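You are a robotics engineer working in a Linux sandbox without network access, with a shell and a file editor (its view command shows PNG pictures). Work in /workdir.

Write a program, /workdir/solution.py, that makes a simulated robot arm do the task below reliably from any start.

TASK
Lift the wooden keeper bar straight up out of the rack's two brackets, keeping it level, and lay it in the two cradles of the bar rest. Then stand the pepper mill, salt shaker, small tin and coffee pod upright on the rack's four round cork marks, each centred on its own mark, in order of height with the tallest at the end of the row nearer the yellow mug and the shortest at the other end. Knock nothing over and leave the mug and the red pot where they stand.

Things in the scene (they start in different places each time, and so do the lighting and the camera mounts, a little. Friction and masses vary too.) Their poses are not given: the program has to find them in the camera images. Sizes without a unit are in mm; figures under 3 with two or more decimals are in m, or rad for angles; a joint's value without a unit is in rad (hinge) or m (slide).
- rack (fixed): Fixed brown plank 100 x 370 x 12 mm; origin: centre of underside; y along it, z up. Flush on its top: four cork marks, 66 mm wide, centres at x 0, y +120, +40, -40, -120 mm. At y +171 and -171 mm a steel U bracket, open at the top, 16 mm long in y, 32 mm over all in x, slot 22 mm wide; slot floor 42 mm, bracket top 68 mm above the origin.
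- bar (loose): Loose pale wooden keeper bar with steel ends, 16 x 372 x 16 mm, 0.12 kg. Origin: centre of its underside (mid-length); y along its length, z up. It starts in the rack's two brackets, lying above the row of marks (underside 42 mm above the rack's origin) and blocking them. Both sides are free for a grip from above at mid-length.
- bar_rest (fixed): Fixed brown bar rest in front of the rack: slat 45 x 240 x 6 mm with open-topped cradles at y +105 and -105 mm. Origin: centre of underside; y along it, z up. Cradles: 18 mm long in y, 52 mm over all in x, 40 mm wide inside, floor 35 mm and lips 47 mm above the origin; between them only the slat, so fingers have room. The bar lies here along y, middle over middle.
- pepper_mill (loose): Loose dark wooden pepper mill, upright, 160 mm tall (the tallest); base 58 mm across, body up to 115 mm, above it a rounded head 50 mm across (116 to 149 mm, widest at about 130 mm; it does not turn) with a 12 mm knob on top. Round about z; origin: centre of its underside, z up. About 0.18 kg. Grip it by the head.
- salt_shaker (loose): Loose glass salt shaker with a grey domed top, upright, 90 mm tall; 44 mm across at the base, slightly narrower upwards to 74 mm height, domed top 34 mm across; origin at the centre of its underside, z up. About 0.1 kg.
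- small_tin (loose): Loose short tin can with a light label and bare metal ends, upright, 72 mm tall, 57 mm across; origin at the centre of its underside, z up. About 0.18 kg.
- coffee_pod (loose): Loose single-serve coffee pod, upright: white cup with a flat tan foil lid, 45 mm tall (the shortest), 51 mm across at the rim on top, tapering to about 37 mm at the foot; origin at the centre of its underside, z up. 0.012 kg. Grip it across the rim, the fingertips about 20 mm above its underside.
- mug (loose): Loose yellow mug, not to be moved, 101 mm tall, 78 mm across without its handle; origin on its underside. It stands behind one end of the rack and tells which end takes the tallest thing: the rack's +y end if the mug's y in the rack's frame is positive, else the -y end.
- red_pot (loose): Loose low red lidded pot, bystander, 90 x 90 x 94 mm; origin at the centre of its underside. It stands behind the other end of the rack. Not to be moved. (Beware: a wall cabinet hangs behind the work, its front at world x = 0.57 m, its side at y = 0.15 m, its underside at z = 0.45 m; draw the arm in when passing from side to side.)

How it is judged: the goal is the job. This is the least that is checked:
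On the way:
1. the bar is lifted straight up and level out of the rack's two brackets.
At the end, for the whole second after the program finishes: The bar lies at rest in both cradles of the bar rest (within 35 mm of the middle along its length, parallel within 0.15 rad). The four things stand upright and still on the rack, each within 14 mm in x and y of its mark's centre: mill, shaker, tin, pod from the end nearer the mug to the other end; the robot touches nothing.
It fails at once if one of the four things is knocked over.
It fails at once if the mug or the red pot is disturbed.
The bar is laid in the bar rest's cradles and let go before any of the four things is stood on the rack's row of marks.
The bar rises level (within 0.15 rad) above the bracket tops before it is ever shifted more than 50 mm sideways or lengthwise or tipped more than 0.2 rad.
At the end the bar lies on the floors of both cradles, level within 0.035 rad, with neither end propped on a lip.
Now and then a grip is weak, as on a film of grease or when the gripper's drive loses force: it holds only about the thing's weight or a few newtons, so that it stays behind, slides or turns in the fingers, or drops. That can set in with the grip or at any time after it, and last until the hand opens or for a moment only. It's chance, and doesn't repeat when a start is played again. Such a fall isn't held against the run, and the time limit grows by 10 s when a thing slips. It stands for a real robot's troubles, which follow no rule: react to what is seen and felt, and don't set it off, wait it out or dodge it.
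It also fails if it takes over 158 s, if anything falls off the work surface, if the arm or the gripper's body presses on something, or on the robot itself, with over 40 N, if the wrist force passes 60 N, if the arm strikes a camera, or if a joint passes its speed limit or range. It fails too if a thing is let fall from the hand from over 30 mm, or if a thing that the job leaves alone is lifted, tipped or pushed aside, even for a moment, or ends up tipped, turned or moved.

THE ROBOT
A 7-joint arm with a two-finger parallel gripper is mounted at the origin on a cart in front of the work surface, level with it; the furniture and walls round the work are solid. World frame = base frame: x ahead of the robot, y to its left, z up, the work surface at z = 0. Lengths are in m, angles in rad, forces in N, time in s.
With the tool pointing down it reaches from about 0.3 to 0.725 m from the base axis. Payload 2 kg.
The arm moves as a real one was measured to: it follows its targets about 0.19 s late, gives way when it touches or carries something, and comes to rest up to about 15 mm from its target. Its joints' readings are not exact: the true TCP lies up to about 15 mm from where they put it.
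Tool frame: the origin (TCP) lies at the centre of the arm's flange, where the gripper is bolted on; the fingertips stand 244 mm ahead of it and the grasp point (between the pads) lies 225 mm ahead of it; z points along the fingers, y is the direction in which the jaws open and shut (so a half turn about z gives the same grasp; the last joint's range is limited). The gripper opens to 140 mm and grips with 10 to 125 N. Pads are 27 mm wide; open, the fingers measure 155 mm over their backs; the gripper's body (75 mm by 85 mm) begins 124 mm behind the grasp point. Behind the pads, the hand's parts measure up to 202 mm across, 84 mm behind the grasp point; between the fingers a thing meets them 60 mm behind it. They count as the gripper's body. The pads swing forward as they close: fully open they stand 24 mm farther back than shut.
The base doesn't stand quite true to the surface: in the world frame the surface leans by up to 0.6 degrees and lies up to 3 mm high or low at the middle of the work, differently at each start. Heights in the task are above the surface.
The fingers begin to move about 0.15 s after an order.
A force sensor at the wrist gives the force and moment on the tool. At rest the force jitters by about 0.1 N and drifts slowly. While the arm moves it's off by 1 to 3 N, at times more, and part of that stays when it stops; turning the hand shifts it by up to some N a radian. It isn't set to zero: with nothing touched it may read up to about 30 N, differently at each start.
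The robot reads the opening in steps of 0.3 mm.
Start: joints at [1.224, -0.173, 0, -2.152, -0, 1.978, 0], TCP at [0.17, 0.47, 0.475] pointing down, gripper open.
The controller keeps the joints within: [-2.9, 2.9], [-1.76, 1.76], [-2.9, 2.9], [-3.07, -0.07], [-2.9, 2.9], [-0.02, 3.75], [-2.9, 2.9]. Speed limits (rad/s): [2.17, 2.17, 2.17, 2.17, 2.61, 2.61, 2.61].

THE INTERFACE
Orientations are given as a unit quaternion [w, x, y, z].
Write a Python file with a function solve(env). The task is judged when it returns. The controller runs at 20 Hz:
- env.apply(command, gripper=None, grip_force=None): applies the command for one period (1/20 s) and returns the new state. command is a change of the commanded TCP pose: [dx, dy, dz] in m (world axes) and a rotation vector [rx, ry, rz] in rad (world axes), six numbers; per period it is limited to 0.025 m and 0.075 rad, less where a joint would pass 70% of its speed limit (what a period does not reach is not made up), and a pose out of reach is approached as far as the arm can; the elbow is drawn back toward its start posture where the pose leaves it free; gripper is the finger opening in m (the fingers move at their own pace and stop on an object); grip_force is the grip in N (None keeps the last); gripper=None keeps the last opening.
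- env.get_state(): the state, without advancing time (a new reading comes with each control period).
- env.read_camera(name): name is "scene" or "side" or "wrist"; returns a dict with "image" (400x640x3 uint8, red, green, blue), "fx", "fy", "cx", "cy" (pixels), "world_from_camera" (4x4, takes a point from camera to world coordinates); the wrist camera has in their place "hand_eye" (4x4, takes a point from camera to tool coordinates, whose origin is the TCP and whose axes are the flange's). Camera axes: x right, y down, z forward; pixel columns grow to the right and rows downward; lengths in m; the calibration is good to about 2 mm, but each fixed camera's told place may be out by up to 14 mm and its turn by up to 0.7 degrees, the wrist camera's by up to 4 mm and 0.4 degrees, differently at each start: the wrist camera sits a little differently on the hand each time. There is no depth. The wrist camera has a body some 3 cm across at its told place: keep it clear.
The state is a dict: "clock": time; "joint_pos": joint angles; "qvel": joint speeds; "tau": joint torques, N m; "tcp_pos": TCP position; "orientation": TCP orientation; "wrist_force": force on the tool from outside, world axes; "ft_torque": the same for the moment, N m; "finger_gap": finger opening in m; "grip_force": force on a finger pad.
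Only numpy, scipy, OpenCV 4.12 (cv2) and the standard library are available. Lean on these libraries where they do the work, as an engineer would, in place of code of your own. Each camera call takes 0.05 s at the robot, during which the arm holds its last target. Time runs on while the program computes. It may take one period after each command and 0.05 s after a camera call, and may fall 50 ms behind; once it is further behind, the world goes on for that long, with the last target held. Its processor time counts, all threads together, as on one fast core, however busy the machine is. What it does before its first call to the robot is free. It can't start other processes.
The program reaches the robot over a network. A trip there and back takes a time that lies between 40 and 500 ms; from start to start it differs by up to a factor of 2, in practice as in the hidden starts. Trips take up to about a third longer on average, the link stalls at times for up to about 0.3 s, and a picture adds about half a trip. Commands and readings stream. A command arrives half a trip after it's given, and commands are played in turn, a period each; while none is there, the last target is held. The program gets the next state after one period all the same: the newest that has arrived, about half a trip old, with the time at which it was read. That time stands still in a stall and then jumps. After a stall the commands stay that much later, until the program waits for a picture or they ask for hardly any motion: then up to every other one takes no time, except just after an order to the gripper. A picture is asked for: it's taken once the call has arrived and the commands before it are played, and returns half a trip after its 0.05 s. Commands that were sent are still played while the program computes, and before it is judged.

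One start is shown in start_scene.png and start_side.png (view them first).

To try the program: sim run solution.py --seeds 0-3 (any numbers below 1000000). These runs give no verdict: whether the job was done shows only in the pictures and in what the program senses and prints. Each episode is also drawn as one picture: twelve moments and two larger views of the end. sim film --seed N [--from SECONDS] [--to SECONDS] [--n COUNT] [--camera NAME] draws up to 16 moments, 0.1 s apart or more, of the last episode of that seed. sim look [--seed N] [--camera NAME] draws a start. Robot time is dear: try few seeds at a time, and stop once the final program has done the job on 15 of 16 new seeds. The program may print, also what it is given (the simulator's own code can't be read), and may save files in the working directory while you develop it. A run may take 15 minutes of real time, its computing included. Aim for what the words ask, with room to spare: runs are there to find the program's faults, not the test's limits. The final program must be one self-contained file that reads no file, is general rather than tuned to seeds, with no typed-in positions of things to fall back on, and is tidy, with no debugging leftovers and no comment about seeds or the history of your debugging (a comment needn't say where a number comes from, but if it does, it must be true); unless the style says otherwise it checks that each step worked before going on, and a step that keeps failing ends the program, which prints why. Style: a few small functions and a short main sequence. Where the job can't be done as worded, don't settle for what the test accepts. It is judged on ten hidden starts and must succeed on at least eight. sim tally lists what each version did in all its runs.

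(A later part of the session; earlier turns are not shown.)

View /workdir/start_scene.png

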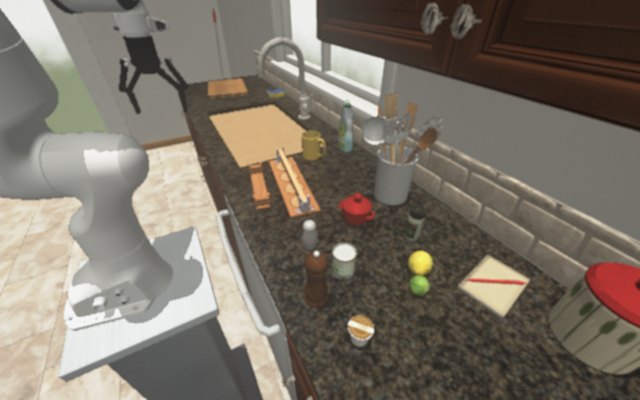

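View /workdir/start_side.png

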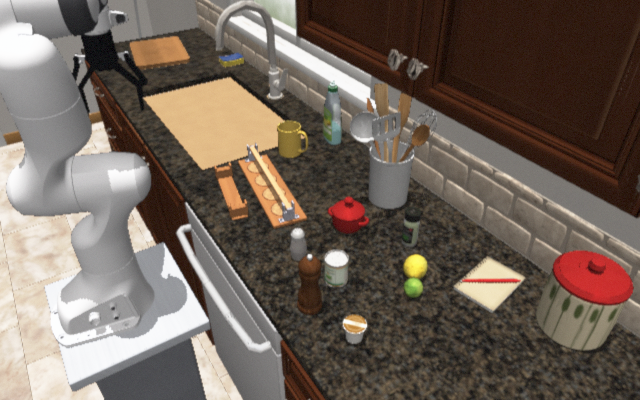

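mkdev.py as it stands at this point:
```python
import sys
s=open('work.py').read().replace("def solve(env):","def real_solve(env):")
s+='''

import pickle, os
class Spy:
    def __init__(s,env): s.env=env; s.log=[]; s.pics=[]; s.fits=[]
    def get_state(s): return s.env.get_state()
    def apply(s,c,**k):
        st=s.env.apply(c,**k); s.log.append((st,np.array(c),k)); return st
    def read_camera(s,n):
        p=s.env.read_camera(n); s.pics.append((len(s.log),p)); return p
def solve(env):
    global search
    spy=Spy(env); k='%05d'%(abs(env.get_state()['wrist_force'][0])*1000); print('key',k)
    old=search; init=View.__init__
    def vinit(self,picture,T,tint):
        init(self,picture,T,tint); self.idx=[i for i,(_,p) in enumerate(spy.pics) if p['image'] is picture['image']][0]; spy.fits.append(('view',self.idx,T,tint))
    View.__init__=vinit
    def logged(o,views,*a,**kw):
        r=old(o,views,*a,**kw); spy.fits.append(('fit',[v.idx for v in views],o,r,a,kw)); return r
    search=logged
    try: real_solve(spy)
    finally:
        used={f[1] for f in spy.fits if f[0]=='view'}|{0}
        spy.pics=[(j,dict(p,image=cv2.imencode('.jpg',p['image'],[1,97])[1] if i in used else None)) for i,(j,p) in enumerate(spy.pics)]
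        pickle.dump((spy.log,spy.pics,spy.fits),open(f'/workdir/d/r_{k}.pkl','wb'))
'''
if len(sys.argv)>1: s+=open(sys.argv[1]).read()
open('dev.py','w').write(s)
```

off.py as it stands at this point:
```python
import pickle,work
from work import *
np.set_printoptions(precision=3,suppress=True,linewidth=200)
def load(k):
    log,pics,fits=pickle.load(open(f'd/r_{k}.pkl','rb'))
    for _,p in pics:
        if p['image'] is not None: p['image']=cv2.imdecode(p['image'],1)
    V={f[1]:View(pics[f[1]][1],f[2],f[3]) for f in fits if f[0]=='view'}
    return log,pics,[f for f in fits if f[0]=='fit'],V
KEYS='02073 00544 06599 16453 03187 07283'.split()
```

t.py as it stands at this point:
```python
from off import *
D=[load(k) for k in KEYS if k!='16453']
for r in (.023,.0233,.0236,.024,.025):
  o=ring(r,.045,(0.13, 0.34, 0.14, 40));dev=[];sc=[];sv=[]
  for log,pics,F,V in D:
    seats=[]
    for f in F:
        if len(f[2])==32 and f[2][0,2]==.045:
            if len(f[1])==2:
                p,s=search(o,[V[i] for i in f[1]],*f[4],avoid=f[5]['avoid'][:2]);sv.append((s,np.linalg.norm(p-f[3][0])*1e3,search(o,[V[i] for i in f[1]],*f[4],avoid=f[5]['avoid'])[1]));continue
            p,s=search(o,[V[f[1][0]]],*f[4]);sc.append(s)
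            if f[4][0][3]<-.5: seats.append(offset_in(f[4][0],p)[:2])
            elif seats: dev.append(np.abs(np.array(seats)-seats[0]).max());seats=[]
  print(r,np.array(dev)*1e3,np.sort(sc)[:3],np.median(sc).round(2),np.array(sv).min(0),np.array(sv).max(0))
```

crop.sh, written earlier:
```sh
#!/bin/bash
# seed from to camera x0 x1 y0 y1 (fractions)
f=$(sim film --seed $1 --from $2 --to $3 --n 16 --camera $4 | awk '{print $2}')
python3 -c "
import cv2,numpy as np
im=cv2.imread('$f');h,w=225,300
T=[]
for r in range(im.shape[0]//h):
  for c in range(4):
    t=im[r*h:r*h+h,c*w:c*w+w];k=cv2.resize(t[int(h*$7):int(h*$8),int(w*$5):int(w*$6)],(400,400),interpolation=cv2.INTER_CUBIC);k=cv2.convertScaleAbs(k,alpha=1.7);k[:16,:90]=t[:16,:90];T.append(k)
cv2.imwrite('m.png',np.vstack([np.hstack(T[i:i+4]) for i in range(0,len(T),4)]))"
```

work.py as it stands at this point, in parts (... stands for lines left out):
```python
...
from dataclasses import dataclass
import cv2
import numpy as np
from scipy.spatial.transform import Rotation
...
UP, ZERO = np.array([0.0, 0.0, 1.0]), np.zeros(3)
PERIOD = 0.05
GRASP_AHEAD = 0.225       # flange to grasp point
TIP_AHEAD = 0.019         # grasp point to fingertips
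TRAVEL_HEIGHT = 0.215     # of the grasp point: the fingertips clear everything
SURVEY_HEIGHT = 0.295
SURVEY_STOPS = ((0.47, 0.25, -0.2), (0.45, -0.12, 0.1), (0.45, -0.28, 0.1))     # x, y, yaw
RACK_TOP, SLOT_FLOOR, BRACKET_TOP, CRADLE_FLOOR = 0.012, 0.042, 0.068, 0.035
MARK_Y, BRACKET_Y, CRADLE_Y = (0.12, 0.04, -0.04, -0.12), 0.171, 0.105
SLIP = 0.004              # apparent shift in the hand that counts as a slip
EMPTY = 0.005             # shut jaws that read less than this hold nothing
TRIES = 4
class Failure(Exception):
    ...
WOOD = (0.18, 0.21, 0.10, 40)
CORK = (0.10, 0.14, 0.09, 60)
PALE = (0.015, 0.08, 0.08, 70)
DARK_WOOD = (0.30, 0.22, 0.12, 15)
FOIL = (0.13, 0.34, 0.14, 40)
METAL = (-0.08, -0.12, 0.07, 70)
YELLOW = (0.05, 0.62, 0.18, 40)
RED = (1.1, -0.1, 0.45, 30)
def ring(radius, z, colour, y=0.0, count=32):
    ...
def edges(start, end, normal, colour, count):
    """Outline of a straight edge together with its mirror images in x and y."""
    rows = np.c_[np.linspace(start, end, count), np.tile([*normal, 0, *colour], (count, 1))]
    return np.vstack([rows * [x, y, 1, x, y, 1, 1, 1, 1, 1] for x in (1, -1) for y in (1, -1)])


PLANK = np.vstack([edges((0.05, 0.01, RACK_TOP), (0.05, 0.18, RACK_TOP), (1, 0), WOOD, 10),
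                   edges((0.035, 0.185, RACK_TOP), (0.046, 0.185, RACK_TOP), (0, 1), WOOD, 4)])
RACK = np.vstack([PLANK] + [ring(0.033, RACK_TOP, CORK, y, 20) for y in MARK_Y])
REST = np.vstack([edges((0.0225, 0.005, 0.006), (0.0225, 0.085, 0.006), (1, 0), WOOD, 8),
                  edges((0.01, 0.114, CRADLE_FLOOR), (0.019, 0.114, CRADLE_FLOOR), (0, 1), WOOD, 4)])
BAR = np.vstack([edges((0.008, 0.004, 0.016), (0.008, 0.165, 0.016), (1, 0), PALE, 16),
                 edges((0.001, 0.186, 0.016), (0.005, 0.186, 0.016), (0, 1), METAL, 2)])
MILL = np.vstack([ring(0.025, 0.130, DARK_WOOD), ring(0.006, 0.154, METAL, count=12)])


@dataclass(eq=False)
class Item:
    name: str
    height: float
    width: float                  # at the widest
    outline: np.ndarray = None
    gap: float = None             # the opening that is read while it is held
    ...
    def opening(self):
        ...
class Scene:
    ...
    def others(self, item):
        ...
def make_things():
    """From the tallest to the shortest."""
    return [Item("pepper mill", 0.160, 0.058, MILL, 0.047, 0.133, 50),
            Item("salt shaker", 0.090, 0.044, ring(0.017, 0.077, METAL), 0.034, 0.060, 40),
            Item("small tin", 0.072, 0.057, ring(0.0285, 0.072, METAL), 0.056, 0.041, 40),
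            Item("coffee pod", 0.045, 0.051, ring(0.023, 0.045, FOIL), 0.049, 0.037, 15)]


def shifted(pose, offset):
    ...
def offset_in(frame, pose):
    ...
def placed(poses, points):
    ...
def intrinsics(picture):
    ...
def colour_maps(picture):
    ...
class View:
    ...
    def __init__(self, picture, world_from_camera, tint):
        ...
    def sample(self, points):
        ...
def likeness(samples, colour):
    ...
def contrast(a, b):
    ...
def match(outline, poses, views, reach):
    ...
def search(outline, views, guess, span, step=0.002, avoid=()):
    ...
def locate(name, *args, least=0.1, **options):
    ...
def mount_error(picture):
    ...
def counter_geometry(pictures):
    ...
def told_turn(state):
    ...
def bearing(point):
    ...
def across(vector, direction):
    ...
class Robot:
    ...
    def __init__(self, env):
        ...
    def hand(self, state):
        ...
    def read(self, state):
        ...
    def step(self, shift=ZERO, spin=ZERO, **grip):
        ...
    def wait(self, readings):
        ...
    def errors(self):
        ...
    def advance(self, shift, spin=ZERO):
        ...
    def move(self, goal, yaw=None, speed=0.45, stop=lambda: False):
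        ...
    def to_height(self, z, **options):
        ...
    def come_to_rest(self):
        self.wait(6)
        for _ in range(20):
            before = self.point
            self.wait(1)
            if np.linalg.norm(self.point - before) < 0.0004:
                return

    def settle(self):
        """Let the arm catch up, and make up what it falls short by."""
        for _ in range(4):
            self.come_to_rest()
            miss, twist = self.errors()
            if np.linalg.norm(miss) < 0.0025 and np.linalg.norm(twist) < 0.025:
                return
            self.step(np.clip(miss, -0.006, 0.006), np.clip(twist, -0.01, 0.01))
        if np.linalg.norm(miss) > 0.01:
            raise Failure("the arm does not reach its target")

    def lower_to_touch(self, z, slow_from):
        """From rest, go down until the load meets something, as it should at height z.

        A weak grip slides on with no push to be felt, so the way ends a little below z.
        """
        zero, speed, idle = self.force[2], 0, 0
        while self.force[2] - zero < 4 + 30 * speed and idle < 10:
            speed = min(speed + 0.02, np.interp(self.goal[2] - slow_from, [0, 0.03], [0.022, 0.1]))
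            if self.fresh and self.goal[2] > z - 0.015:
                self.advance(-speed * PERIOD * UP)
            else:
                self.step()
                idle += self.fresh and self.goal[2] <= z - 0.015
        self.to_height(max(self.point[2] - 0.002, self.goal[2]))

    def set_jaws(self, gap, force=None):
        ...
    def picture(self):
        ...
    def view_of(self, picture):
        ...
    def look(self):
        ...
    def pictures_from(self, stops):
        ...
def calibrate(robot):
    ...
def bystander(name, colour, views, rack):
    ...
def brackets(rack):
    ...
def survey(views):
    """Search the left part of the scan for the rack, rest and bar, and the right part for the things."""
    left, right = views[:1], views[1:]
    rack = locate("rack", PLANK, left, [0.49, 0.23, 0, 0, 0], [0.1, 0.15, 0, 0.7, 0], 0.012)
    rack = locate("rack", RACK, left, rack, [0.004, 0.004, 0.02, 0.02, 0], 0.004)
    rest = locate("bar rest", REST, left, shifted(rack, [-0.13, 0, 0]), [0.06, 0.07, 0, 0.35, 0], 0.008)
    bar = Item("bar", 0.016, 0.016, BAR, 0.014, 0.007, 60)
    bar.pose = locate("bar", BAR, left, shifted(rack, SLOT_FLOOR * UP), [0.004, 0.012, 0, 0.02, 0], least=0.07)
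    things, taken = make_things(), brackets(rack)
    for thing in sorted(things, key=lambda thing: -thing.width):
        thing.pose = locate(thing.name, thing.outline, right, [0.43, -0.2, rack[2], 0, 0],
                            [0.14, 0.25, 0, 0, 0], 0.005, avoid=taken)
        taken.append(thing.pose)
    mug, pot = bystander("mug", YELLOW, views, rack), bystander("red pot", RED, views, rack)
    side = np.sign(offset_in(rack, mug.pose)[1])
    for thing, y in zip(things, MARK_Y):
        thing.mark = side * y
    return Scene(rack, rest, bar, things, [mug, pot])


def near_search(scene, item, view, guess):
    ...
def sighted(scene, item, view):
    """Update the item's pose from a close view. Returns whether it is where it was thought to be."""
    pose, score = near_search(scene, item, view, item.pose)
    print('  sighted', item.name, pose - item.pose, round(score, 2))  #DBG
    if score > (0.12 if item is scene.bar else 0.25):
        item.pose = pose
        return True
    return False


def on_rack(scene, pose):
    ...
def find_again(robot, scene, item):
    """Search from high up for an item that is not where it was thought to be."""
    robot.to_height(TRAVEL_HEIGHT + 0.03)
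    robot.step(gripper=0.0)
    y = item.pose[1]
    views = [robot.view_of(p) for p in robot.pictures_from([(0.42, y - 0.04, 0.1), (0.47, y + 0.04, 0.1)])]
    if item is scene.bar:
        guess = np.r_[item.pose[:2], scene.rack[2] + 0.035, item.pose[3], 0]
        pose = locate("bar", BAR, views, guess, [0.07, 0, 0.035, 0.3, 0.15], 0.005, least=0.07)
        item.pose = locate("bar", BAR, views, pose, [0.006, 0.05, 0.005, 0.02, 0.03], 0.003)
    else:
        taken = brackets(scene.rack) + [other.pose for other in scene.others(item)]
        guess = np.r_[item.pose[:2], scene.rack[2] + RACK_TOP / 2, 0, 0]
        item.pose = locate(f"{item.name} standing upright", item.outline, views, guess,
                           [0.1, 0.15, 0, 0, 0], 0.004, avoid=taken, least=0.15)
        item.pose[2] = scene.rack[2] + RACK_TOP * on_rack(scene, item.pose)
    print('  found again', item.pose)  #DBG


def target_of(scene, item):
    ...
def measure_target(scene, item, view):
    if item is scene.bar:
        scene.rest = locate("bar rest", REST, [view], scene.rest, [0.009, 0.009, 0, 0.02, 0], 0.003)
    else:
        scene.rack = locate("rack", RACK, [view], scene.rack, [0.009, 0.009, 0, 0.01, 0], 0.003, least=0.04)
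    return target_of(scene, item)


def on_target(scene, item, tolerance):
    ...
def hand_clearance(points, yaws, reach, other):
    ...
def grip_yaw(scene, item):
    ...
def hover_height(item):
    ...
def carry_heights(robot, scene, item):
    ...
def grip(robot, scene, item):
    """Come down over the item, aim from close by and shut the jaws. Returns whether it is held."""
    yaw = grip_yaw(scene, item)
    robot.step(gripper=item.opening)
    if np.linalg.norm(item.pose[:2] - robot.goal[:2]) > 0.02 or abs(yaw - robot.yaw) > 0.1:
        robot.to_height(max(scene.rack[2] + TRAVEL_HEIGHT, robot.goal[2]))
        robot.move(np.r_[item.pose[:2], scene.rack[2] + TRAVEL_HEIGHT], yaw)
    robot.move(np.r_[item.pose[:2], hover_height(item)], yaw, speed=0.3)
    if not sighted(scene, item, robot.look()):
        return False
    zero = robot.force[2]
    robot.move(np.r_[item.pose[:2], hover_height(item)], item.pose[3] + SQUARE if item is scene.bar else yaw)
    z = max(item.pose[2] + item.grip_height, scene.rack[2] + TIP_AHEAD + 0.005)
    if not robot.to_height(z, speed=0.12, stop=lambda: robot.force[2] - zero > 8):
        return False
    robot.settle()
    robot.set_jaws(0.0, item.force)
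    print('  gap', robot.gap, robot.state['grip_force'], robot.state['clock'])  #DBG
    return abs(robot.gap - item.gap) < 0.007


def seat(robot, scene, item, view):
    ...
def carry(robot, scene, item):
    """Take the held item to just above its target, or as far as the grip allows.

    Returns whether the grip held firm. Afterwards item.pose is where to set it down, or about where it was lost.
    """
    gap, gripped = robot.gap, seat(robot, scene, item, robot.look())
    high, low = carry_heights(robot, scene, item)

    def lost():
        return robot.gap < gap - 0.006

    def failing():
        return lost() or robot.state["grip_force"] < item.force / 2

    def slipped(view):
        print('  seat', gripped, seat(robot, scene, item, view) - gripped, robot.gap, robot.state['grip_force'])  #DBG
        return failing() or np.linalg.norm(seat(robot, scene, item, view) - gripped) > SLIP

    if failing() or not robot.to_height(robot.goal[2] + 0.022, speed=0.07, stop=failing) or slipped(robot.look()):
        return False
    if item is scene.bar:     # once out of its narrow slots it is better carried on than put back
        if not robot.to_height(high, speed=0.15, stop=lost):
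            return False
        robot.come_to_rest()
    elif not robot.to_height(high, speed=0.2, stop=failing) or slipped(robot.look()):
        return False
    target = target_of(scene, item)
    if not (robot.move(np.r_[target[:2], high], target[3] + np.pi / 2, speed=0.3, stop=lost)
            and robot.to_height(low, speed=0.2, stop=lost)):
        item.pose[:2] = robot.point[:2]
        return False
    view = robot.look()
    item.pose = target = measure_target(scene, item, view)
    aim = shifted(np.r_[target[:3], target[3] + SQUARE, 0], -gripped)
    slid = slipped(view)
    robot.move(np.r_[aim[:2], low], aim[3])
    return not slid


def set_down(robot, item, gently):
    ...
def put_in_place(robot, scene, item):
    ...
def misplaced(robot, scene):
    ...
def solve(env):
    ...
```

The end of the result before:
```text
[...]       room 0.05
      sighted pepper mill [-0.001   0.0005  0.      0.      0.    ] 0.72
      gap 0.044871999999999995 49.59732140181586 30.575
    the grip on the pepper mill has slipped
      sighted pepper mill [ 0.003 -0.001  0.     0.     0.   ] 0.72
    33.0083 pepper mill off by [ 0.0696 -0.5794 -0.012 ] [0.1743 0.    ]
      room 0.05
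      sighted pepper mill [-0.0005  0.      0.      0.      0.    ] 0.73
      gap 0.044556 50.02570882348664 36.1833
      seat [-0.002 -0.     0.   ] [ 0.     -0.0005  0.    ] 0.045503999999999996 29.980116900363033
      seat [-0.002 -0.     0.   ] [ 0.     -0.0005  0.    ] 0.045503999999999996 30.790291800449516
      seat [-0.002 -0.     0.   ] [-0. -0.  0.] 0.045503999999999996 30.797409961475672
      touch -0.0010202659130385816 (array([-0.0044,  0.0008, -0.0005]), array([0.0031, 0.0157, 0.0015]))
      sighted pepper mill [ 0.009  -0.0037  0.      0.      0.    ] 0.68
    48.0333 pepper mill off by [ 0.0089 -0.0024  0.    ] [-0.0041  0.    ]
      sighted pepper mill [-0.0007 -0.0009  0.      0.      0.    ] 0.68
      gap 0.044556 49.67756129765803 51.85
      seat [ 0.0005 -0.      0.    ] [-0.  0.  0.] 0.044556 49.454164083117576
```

```bash
cd /workdir; python3 - <<'E'
s=open('work.py').read()
def rep(a,b):
    global s
    assert s.count(a)==1,(s.count(a),a)
    s=s.replace(a,b)
rep("def settle(self):","def settle(self, tolerance):")
rep("np.linalg.norm(miss) < 0.0025 and np.linalg.norm(twist) < 0.025","np.linalg.norm(miss) < tolerance and np.linalg.norm(twist) < 10 * tolerance")
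rep("np.clip(miss, -0.006, 0.006), np.clip(twist, -0.01, 0.01)","np.clip(miss, -0.012, 0.012), np.clip(twist, -0.01, 0.01)")
rep("    robot.settle()\n","    robot.settle(0.0025)\n")
rep('''    zero = robot.force[2]
    robot.move(np.r_[item.pose[:2], hover_height(item)], item.pose[3] + SQUARE if item is scene.bar else yaw)
''','''    robot.move(np.r_[item.pose[:2], hover_height(item)], item.pose[3] + SQUARE if item is scene.bar else yaw)
    robot.settle(0.006)
    zero = robot.force[2]
''')
rep('''    robot.move(np.r_[aim[:2], low], aim[3])
''','''    robot.move(np.r_[aim[:2], low], aim[3])
    robot.settle(0.006)
''')
rep("while self.force[2] - zero < 4 + 30 * speed and idle < 10:","while self.force[2] - zero < (2.5 if self.point[2] < z + 0.008 else 6) and idle < 10:")
open('work.py','w').write(s)
E
cat > inj.py <<'E'

_apply=Spy.apply
def apply(s,c,**k):
    import sys
    st=s.log[-1][0] if s.log else None
    if not hasattr(s,'n'): s.n=0;s.left=0;s.done=set();s.rng=np.random.default_rng(int(abs(s.env.get_state()['wrist_force'][0])*1000));s.frac=None
    f=sys._getframe();name=None;mv=None
    while f:
        if f.f_code.co_name=='move': mv=f.f_locals
        if f.f_code.co_name=='carry': name=f.f_locals['item'].name
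        f=f.f_back
    if name in WHO and mv and name not in s.done and np.linalg.norm(mv['way'][:2])>.08:
        if s.frac is None: s.frac=s.rng.uniform(.25,.95)
        if np.linalg.norm(mv['goal']-mv['self'].goal)<(1-s.frac)*np.linalg.norm(mv['way']):
            print('INJECT',name,round(s.frac,2),st['clock']);s.done.add(name);s.frac=None;s.left=4;k=dict(gripper=st['finger_gap']+.004)
    elif s.left:
        s.left-=1
        if not s.left: k=dict(gripper=0.0)
    return _apply(s,c,**k)
Spy.apply=apply
WHO={'bar','pepper mill','salt shaker','small tin','coffee pod'}
E
python3 mkdev.py inj.py; sim run dev.py --seeds 9-12 > o1.txt; grep -v -e '  seat' -e '  room' -e '  gap' -e '  touch' o1.txt
```

```text
seed 9: ran (63.63 s, 1.57 s of it while the program computed)
  peaks (forces smoothed over 0.04 s; joint_speed as a share of its limit): {'wrist_N': 14.78, 'joint_speed': 0.51}
  printed:
    key 07268
    mug [  0.0136 104.0809] [ 0.6026 -0.0563  0.0513]
    red pot [35.0598  0.0224] [0.6778 0.3627 0.0512]
    [ 0.0255 -0.008  -0.0011  0.0156  0.0052 -0.0004  0.0081  0.0148  0.    ] [0.0005 0.0034 0.    ] [ 0.5122  0.2044  0.0013 -0.1764  0.    ]
      sighted bar [0.     0.     0.     0.0027 0.    ] 0.21
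    INJECT bar 0.6 18.6
    the grip on the bar has slipped
      found again [ 0.431   0.2259 -0.0039 -0.2271 -0.0008]
    23.8167 bar off by [ 0.0402  0.0119 -0.0402] [ 0.0151 -0.0008]
      sighted bar [-0.0034  0.0008  0.      0.0081  0.    ] 0.37
      sighted bar [ 0.001  -0.0002  0.     -0.0027  0.    ] 0.34
    39.9083 bar off by [0.001  0.0011 0.    ] [-0.0027  0.    ]
      sighted coffee pod [-0.001   0.0005  0.      0.      0.    ] 0.65
    the grip on the coffee pod has slipped
      sighted coffee pod [0.0005 0.     0.     0.     0.    ] 0.67
    48.4833 coffee pod off by [-0.0304 -0.4157 -0.012 ] [0.1764 0.    ]
      sighted coffee pod [0. 0. 0. 0. 0.] 0.68
    INJECT coffee pod 0.33 56.1167
    the grip on the coffee pod has slipped
    stopped: cannot see the coffee pod standing upright (match 0.11)
seed 10: ran (75.32 s, 1.78 s of it while the program computed)
  peaks (forces smoothed over 0.04 s; joint_speed as a share of its limit): {'wrist_N': 17.01, 'joint_speed': 0.52}
  printed:
    key 04705
    mug [14.4172  0.0148] [0.6937 0.3623 0.0537]
    red pot [  0.0013 176.5171] [ 0.6017 -0.0648  0.0538]
    [ 0.0228 -0.0069  0.003   0.016   0.0026  0.0031  0.0072  0.0158  0.    ] [-0.0007 -0.0009  0.    ] [ 0.5153  0.1991  0.0037 -0.3608  0.    ]
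      sighted bar [-0.0023  0.0009  0.      0.0054  0.    ] 0.16
    INJECT bar 0.34 18.6167
    the grip on the bar has slipped
      found again [ 0.4399  0.2402 -0.0027 -0.3719 -0.0017]
    23.9083 bar off by [ 0.0356 -0.0057 -0.0414] [ 0.0152 -0.0017]
      sighted bar [-0.0023  0.0009  0.      0.0081  0.    ] 0.31
      sighted bar [-0.0037  0.0015  0.      0.0054  0.    ] 0.3
    39.1833 bar off by [-0.0036  0.0007  0.    ] [0.012 0.   ]
      sighted pepper mill [-0.002  0.001  0.     0.     0.   ] 0.72
    INJECT pepper mill 0.63 50.3833
    the grip on the pepper mill has slipped
      found again [0.3809 0.2203 0.0037 0.     0.    ]
    56.0833 pepper mill off by [-0.1332 -0.1476 -0.012 ] [0.3608 0.    ]
      sighted pepper mill [-0.007   0.0085  0.      0.      0.    ] 0.3
      sighted pepper mill [0.001  0.0035 0.     0.     0.    ] 0.3
    62.6833 pepper mill off by [-0.1431 -0.1385 -0.012 ] [0.3608 0.    ]
      sighted pepper mill [ 0.     -0.0005  0.      0.      0.    ] 0.29
      sighted pepper mill [0.002  0.0035 0.     0.     0.    ] 0.29
    68.3167 pepper mill off by [-0.1422 -0.135  -0.012 ] [0.3608 0.    ]
      sighted pepper mill [-0.0005  0.001   0.      0.      0.    ] 0.28
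      sighted pepper mill [0.001 0.005 0.    0.    0.   ] 0.28
    73.8333 pepper mill off by [-0.1439 -0.1292 -0.012 ] [0.3608 0.    ]
    stopped: the pepper mill is not in place after 4 tries
seed 11: ran (60.93 s, 1.87 s of it while the program computed)
  peaks (forces smoothed over 0.04 s; joint_speed as a share of its limit): {'wrist_N': 25.56, 'joint_speed': 0.51}
  printed:
    key 10920
    mug [20.1742  1.6856] [0.6744 0.3575 0.0475]
    red pot [  0.0014 176.6742] [ 0.5977 -0.0604  0.0475]
    [ 0.0221  0.0104 -0.0015  0.0168  0.0163 -0.001   0.0068  0.028   0.    ] [-0.002   0.0027  0.    ] [ 0.4891  0.2143 -0.0025 -0.4014  0.    ]
      sighted bar [ 0.0005 -0.0002  0.      0.0054  0.    ] 0.25
    INJECT bar 0.72 19.8583
    the grip on the bar has slipped
      found again [ 0.4364  0.2491 -0.0094 -0.4011 -0.0042]
    25.8083 bar off by [ 0.0537  0.003  -0.0419] [-0.0108 -0.0042]
      sighted bar [-0.0018  0.0008  0.      0.0081  0.    ] 0.44
      sighted bar [ 0.      0.      0.     -0.0027  0.    ] 0.41
    41.6167 bar off by [ 0.      0.0004 -0.    ] [0.0006 0.    ]
      sighted pepper mill [ 0.0005 -0.001   0.      0.      0.    ] 0.7
    INJECT pepper mill 0.62 53.825
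    the grip on the pepper mill has slipped
    stopped: cannot see the pepper mill standing upright (match 0.13)
seed 12: ran (73.11 s, 1.91 s of it while the program computed)
  peaks (forces smoothed over 0.04 s; joint_speed as a share of its limit): {'wrist_N': 8.25, 'joint_speed': 0.52}
  printed:
    key 05750
    mug [29.1304  0.0161] [0.6912 0.3832 0.055 ]
    red pot [  0.0017 179.3456] [ 0.5927 -0.04    0.055 ]
    [ 0.0339  0.0087 -0.0017  0.026   0.0182 -0.0008  0.0146  0.0258  0.    ] [0.0012 0.001  0.    ] [ 0.4918  0.2336  0.005  -0.3568  0.    ]
      sighted bar [ 0.0009 -0.0003  0.      0.0054  0.    ] 0.18
    INJECT bar 0.47 18.5333
    the grip on the bar has slipped
      found again [ 0.4311  0.278  -0.0022 -0.3648 -0.0034]
    23.4583 bar off by [ 0.0436  0.0062 -0.0422] [-0.0125 -0.0034]
      sighted bar [0.     0.     0.     0.0081 0.    ] 0.39
      sighted bar [-0.0028  0.001   0.     -0.0027  0.    ] 0.34
    37.7583 bar off by [-0.0026 -0.0004  0.    ] [-0.0027  0.    ]
      sighted pepper mill [0.002  0.0025 0.     0.     0.    ] 0.69
    INJECT pepper mill 0.66 48.4667
    the grip on the pepper mill has slipped
      found again [0.4943 0.2923 0.017  0.     0.    ]
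    54.1583 pepper mill off by [-0.0182 -0.0641  0.    ] [0.3568 0.    ]
      sighted pepper mill [0.01   0.0165 0.     0.     0.    ] 0.27
      sighted pepper mill [0.0025 0.003  0.     0.     0.    ] 0.25
    60.6083 pepper mill off by [-0.0133 -0.0415  0.    ] [0.3568 0.    ]
      sighted pepper mill [0.     0.0005 0.     0.     0.    ] 0.26
      sighted pepper mill [0.0005 0.0005 0.     0.     0.    ] 0.25
    66.3 pepper mill off by [-0.0131 -0.0404  0.    ] [0.3568 0.    ]
      sighted pepper mill [0.0005 0.001  0.     0.     0.    ] 0.25
      sighted pepper mill [0.001 0.    0.    0.    0.   ] 0.25
    71.65 pepper mill off by [-0.0121 -0.0389  0.    ] [0.3568 0.    ]
    stopped: the pepper mill is not in place after 4 tries
seed 9 drawn, picture: /workdir/pics/film_29_9.png
seed 10 drawn, picture: /workdir/pics/film_29_10.png
seed 11 drawn, picture: /workdir/pics/film_29_11.png
seed 12 drawn, picture: /workdir/pics/film_29_12.png
4 run
```

```bash
cd /workdir; python3 -c "
import cv2,numpy as np
I=[cv2.imread(f'pics/film_29_{s}.png')[675:] for s in (9,10,11,12)]
cv2.imwrite('m2.png',np.vstack(I))"; ./crop.sh 12 48.2 49.7 side .25 .6 .15 .62
```

View /workdir/m2.png

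View /workdir/m.png

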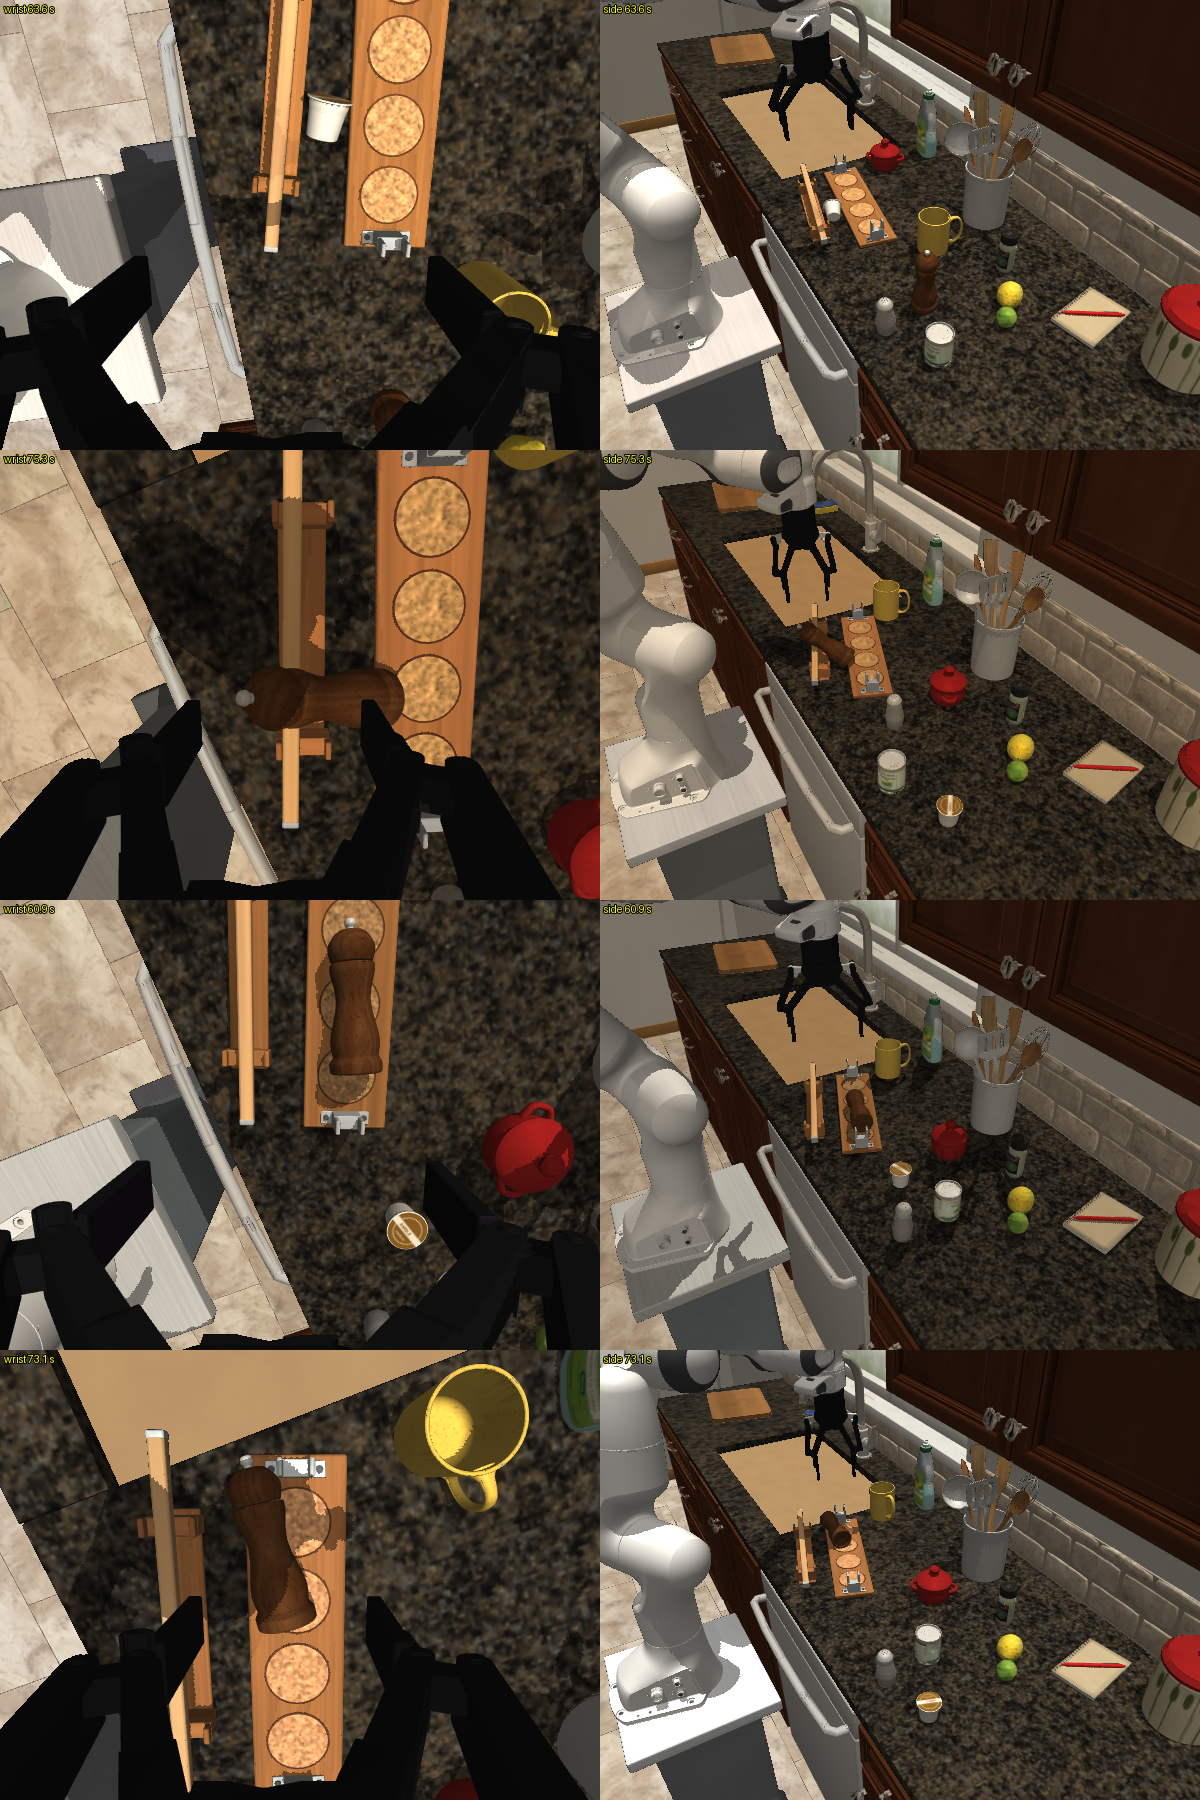

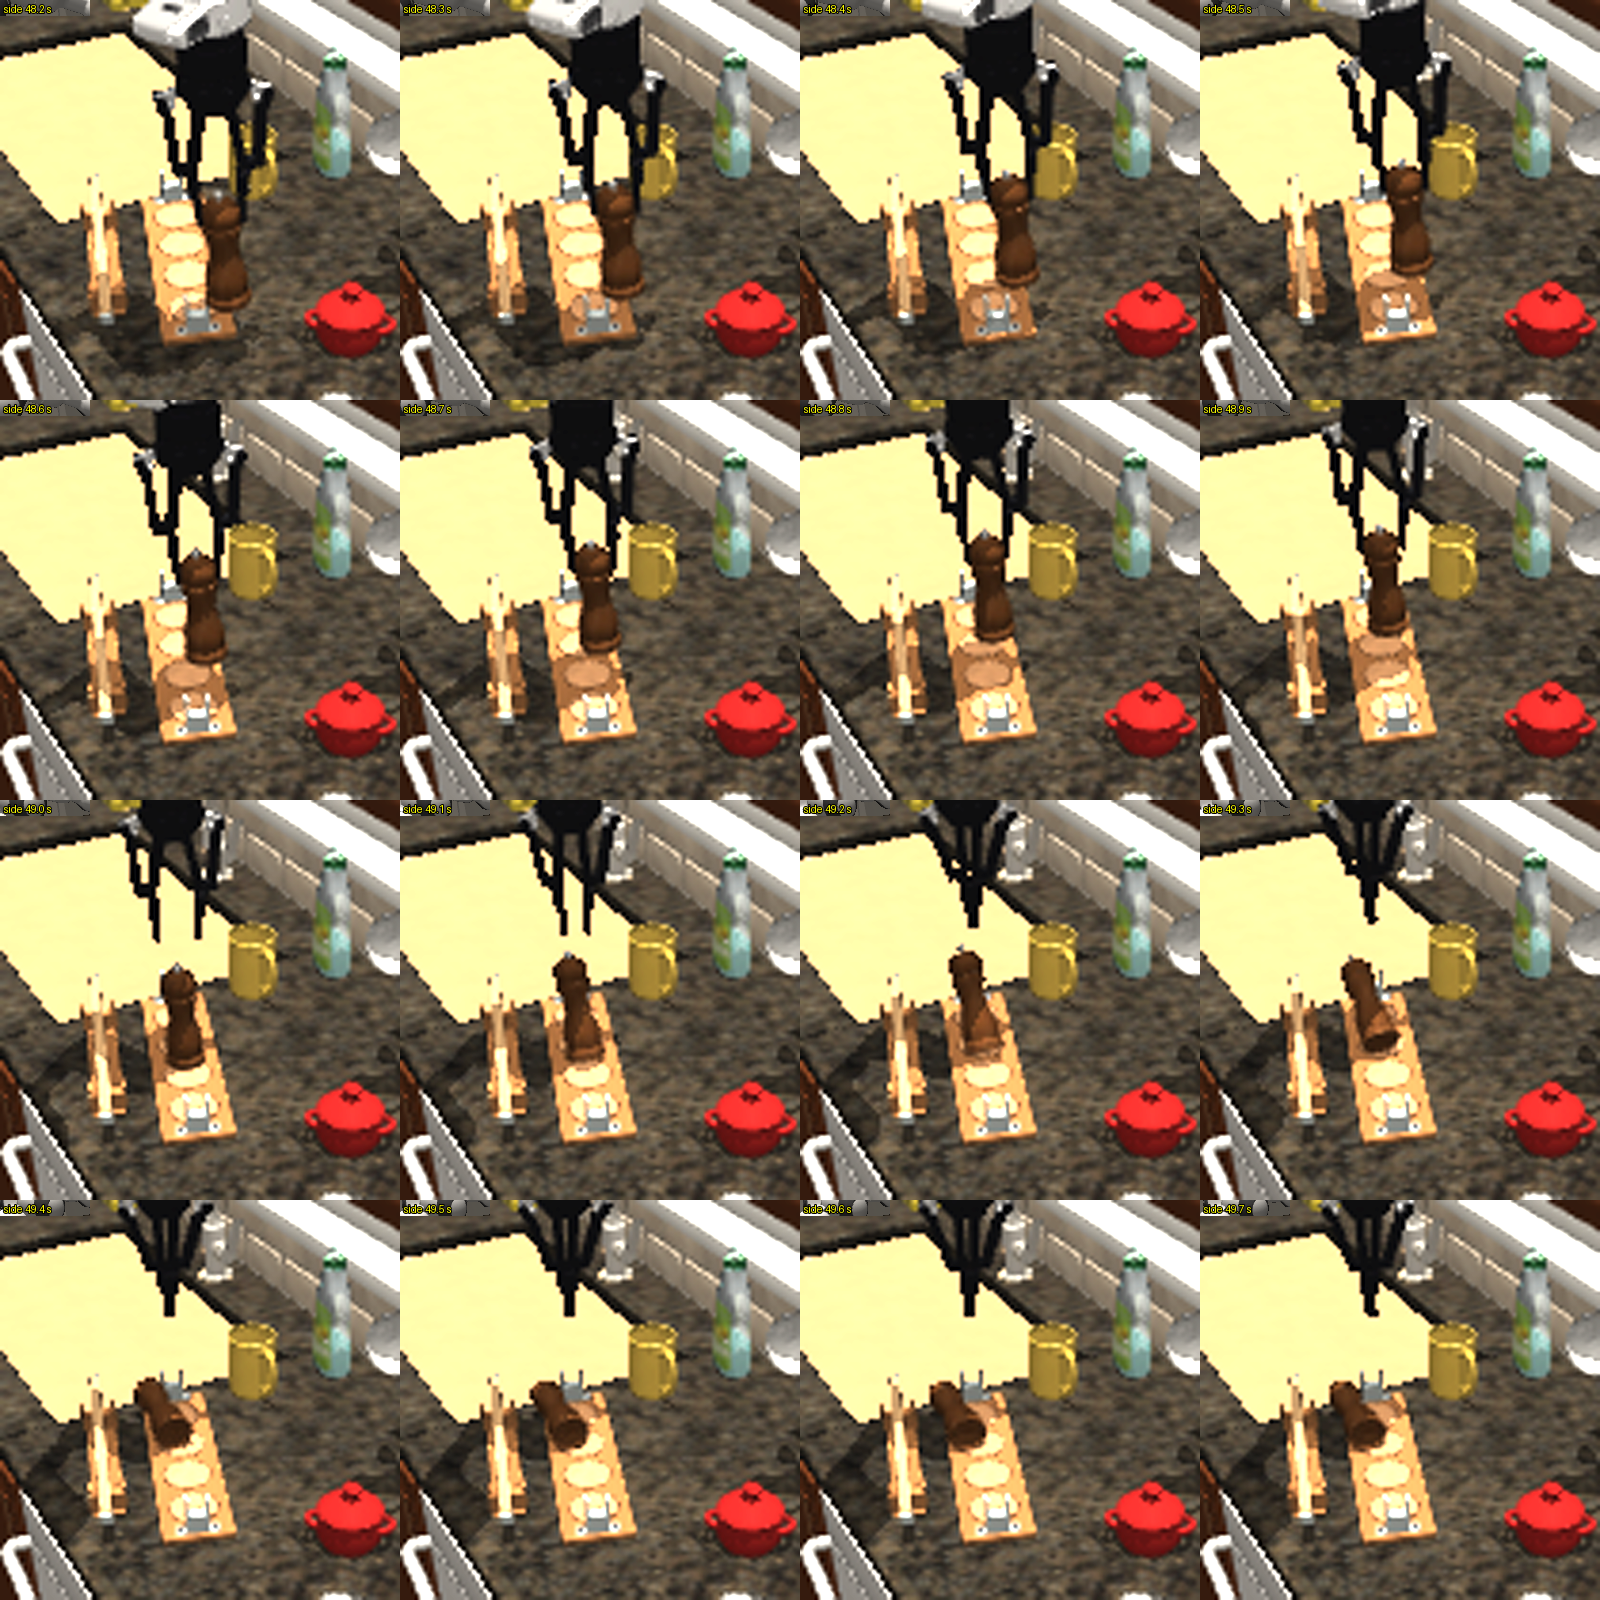

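```bash
cd /workdir; cat > t.py <<'E'
from off import *
T=make_things();N=[('plank',PLANK),('rack',RACK),('rest',REST),('bar',BAR)]+[(t.name,t.outline) for t in T];R={}
for k in '16453 03187 03910 00293'.split():
    log,pics,F,V=load(k)
    for f in F: R.setdefault(([n for n,o in N if o.shape==f[2].shape and np.allclose(o,f[2])][0],len(f[1])),[]).append(f[3][1])
for n,v in R.items(): print(n,np.sort(v)[:4],np.median(v).round(2))
for k in ('04705','05750'): print([round(f[3][1],2) for f in load(k)[2] if len(f[1])==2 and len(f[2])==len(MILL)])
E
python3 t.py
python3 - <<'E'
s=open('work.py').read()
def rep(a,b):
    global s
    assert s.count(a)==1,(s.count(a),a)
    s=s.replace(a,b)
rep("    gap: float = None ","    least: float = None           # the match from which it counts as seen\n    gap: float = None ")
rep("MILL, 0.047","MILL, 0.38, 0.047");rep("0.077, METAL), ","0.077, METAL), 0.27, ");rep("0.072, METAL), ","0.072, METAL), 0.27, ");rep("FOIL), 0.049","FOIL), 0.27, 0.049")
rep("BAR, 0.014","BAR, 0.11, 0.014")
rep("score > (0.12 if item is scene.bar else 0.25)","score > item.least")
rep("avoid=taken, least=0.15)","avoid=taken, least=0.8 * item.least)")
rep("0.005, avoid=taken)","0.005, avoid=taken, least=0.6 * thing.least)")
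rep(", 0.005, least=0.07)",", 0.005)");rep("0.02, 0], least=0.07)","0.02, 0])");rep(", 0.003, least=0.04)",", 0.003, least=0.08)")
rep("        while self.force[2] - zero < (2.5 if self.point[2] < z + 0.008 else 6) and idle < 10:\n","""        while idle < 10 and self.gap > EMPTY:
            if self.force[2] - zero > (2.5 if self.point[2] < z + 0.008 else 6):
                break
""")
open('work.py','w').write(s)
s=open('inj.py').read()
i=s.index("    f=sys._getframe()");j=s.index("    elif s.left")
s=s[:i]+'''    f=sys._getframe();fn={}
    while f: fn[f.f_code.co_name]=f.f_locals;f=f.f_back
    go=False
    if 'put_in_place' in fn and not s.left:
        it=fn['put_in_place']['item'];rb=fn['put_in_place']['robot'];name=it.name
        if s.frac is None or s.frac[0]!=name: s.frac=(name,s.rng.integers(2),s.rng.uniform(.025,.065))
        h=rb.goal[2]-it.pose[2]-it.grip_height
        if name not in s.done and name in WHO:
            go=('carry' in fn and h>s.frac[2]) if s.frac[1] else ('lower_to_touch' in fn and h<s.frac[2]+.015)
    if go:
            print('INJECT',s.frac,st['clock']);s.done.add(name);s.left=4;k=dict(gripper=st['finger_gap']+.004)
'''+s[j:]
open('inj.py','w').write(s)
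E
python3 mkdev.py inj.py; sim run dev.py --seeds 13,15,16 > o1.txt; grep -v -e '  seat' -e '  room' -e '  gap'  o1.txt
```

```text
('plank', 1) [0.442 0.494 0.527 0.576] 0.51
('rack', 1) [0.206 0.224 0.229 0.232] 0.31
('rest', 1) [0.419 0.419 0.423 0.47 ] 0.56
('bar', 1) [0.145 0.171 0.184 0.188] 0.31
('pepper mill', 2) [0.324 0.41  0.587 0.67 ] 0.5
('small tin', 2) [0.425 0.429 0.473 0.55 ] 0.45
('coffee pod', 2) [0.514 0.578 0.585 0.617] 0.58
('salt shaker', 2) [0.416 0.463 0.484 0.488] 0.47
('coffee pod', 1) [0.38  0.38  0.451 0.451] 0.56
('small tin', 1) [0.584 0.584 0.615 0.615] 0.66
('salt shaker', 1) [0.433 0.481 0.494 0.494] 0.6
('pepper mill', 1) [0.564 0.566 0.59  0.59 ] 0.69
[0.48, 0.23]
[0.61, 0.16]
seed 13: ran (63.43 s, 1.69 s of it while the program computed)
  peaks (forces smoothed over 0.04 s; joint_speed as a share of its limit): {'wrist_N': 5.02, 'joint_speed': 0.53}
  printed:
    key 03539
    mug [ 0.0153 92.7328] [ 0.6018 -0.033   0.055 ]
    red pot [38.6786  0.0078] [0.6806 0.3577 0.055 ]
    [ 0.0184 -0.0049 -0.0002  0.0144  0.001   0.     -0.0015  0.0132  0.    ] [0.0005 0.004  0.    ] [ 0.513   0.2229  0.005  -0.3311  0.    ]
      sighted bar [-0.0014  0.0005  0.      0.0054  0.    ] 0.17
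    INJECT ('bar', np.int64(1), 0.052087985342863595) 17.3917
    the grip on the bar has slipped
      found again [ 0.5153  0.2283  0.0416 -0.3378 -0.0185]
    23.3083 bar off by [ 0.1153 -0.0192  0.0016] [-0.055  -0.0185]
      sighted bar [-0.0042  0.0015  0.      0.0108  0.    ] 0.17
      touch -0.0029837963926476058 (array([-0.0014, -0.0008, -0.002 ]), array([-0.0018,  0.0044,  0.0001]))
      sighted bar [ 0.0024 -0.0007  0.     -0.0027  0.    ] 0.26
    40.05 bar off by [ 0.0029 -0.0011 -0.    ] [0.0072 0.    ]
      sighted coffee pod [0.0025 0.0025 0.     0.     0.    ] 0.59
    INJECT ('coffee pod', np.int64(0), 0.05842936401572637) 56.125
      touch 0.027828628821235095 (array([0.0038, 0.0029, 0.0175]), array([0.0056, 0.0004, 0.0138]))
    stopped: cannot see the coffee pod standing upright (match 0.10)
seed 15: ran (128.8 s, 2.02 s of it while the program computed)
  peaks (forces smoothed over 0.04 s; joint_speed as a share of its limit): {'wrist_N': 17.21, 'joint_speed': 0.52}
  printed:
    key 03177
    mug [ 0.0061 85.0809] [ 0.6085 -0.0438  0.0537]
    red pot [36.9357  0.0165] [0.6763 0.3556 0.0538]
    [0.0236 0.0098 0.0042 0.0122 0.0195 0.0036 0.0054 0.0286 0.    ] [-0.0001 -0.0021  0.    ] [ 0.5027  0.223   0.0037 -0.3953  0.    ]
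      sighted bar [-0.0005  0.0002  0.      0.0081  0.    ] 0.2
    INJECT ('bar', np.int64(1), 0.04638864487773002) 19.675
    the grip on the bar has slipped
      found again [ 0.5036  0.2143  0.0444 -0.4312  0.0638]
    25.0917 bar off by [ 0.1234 -0.0333  0.0056] [-0.0886  0.0638]
      sighted bar [-0.0018  0.0008  0.      0.0054  0.    ] 0.24
      touch -0.00519676983470415 (array([-0.0007, -0.0003, -0.0019]), array([0.0015, 0.0015, 0.0004]))
      sighted bar [ 0.0005 -0.0002  0.     -0.0027  0.    ] 0.39
    41.7667 bar off by [0.0005 0.0015 0.    ] [0.0039 0.    ]
      sighted coffee pod [0.002  0.0035 0.     0.     0.    ] 0.65
    INJECT ('coffee pod', np.int64(1), 0.04300305267078813) 51.15
    the grip on the coffee pod has slipped
      found again [ 0.4617 -0.2206  0.0037  0.      0.    ]
    56.25 coffee pod off by [ 0.1329 -0.5451 -0.012 ] [0.3953 0.    ]
      sighted coffee pod [0.0035 0.003  0.     0.     0.    ] 0.7
      touch 0.000636464175591038 (array([ 0.0001, -0.0001, -0.0021]), array([-0.0019,  0.0012, -0.0002]))
      sighted coffee pod [-0.0008 -0.0007  0.      0.      0.    ] 0.57
    75.2083 coffee pod off by [-0.0011 -0.0006  0.    ] [-0.0041  0.    ]
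      sighted small tin [0.002 0.003 0.    0.    0.   ] 0.56
    INJECT ('small tin', np.int64(0), 0.0480570844460888) 92.4917
      touch 0.048120964160839684 (array([-0.0044, -0.003 ,  0.0061]), array([-0.0043,  0.0271, -0.0016]))
      found again [0.5306 0.2378 0.0158 0.     0.    ]
    98.5417 small tin off by [ 0.022 -0.019  0.   ] [0.3932 0.    ]
      sighted small tin [0.001 0.003 0.    0.    0.   ] 0.57
      touch 0.0020733677853631213 (array([-0.0006,  0.0002, -0.0019]), array([-0.0008,  0.0013,  0.0015]))
      sighted small tin [ 0.0004 -0.0018  0.      0.      0.    ] 0.64
    112.5417 small tin off by [ 0.001  -0.0019  0.    ] [0. 0.]
      sighted salt shaker [0.0005 0.002  0.     0.     0.    ] 0.51
    INJECT ('salt shaker', np.int64(1), 0.061518053174413695) 122.4917
    the grip on the salt shaker has slipped
    stopped: cannot see the salt shaker standing upright (match 0.18)
seed 16: ran (122.27 s, 1.57 s of it while the program computed)
  peaks (forces smoothed over 0.04 s; joint_speed as a share of its limit): {'wrist_N': 7.39, 'joint_speed': 0.52}
  printed:
    key 08020
    mug [ 0.0049 80.0806] [ 0.5979 -0.0275  0.0563]
    red pot [35.9985  0.0142] [0.676  0.3586 0.0562]
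    [ 0.0261  0.0028 -0.0009  0.0179  0.014  -0.0005  0.0091  0.0222  0.    ] [-0.002   0.0009  0.    ] [ 0.5027  0.211   0.0062 -0.3068  0.    ]
      sighted bar [-0.0005  0.0001  0.      0.0081  0.    ] 0.29
    INJECT ('bar', np.int64(0), 0.05653846219740225) 21.4417
      touch 0.03759428942786318 (array([0.0061, 0.0024, 0.0223]), array([-0.0023, -0.0116,  0.0021]))
      found again [ 0.3898  0.2596  0.0348 -0.29   -0.0151]
    26.2833 bar off by [ 0.0036 -0.0041 -0.0064] [-0.0249 -0.0151]
      sighted coffee pod [0.0005 0.001  0.     0.     0.    ] 0.63
    INJECT ('coffee pod', np.int64(1), 0.036542127045295705) 35.8083
    the grip on the coffee pod has slipped
      found again [ 0.4941 -0.2203  0.0062  0.      0.    ]
    41.175 coffee pod off by [ 0.122  -0.5337 -0.012 ] [0.3068 0.    ]
      sighted coffee pod [0.001  0.0015 0.     0.     0.    ] 0.61
      touch 0.0003092947058104256 (array([ 0.0001, -0.0001, -0.002 ]), array([-0.001 ,  0.001 , -0.0004]))
      sighted coffee pod [-0.0001 -0.0005  0.      0.      0.    ] 0.55
    58.75 coffee pod off by [-0.0001 -0.0009 -0.    ] [-0.002  0.   ]
      sighted small tin [0.0025 0.0015 0.     0.     0.    ] 0.51
    INJECT ('small tin', np.int64(1), 0.027550879603074098) 67.45
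    the grip on the small tin has slipped
      touch 0.03378964885169415 (array([ 0.0016, -0.0006, -0.0019]), array([-0.0017, -0.0064, -0.0011]))
      sighted small tin [-0.0025 -0.0025  0.      0.      0.    ] 0.49
    71.2333 small tin off by [ 0.005  -0.5267 -0.012 ] [0.2986 0.    ]
      sighted small tin [0.     0.0005 0.     0.     0.    ] 0.52
      touch 7.388296813637396e-05 (array([-0.0005,  0.0004, -0.002 ]), array([0.0021, 0.0025, 0.0032]))
      sighted small tin [ 0.0011 -0.0014  0.      0.      0.    ] 0.47
    88.3083 small tin off by [ 0.0011 -0.001   0.    ] [0. 0.]
      sighted salt shaker [-0.0005  0.0005  0.      0.      0.    ] 0.39
    INJECT ('salt shaker', np.int64(1), 0.06438323418864433) 97.1167
    the grip on the salt shaker has slipped
      found again [ 0.5062 -0.0139  0.0062  0.      0.    ]
    101.7917 salt shaker off by [ 0.0707 -0.1753 -0.012 ] [0.3007 0.    ]
      sighted salt shaker [0.004  0.0115 0.     0.     0.    ] 0.36
      sighted salt shaker [0.001  0.0035 0.     0.     0.    ] 0.37
    109.8333 salt shaker off by [ 0.071  -0.1594 -0.012 ] [0.3007 0.    ]
      sighted salt shaker [-0.0005  0.0005  0.      0.      0.    ] 0.37
      sighted salt shaker [0.001 0.    0.    0.    0.   ] 0.37
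    115.4583 salt shaker off by [ 0.0713 -0.1588 -0.012 ] [0.3007 0.    ]
      sighted salt shaker [-0.0005  0.      0.      0.      0.    ] 0.37
      sighted salt shaker [0.0005 0.     0.     0.     0.    ] 0.37
    120.7667 salt shaker off by [ 0.0713 -0.1588 -0.012 ] [0.3007 0.    ]
    stopped: the salt shaker is not in place after 4 tries
seed 13 drawn, picture: /workdir/pics/film_32_13.png
seed 15 drawn, picture: /workdir/pics/film_32_15.png
seed 16 drawn, picture: /workdir/pics/film_32_16.png
3 run
```

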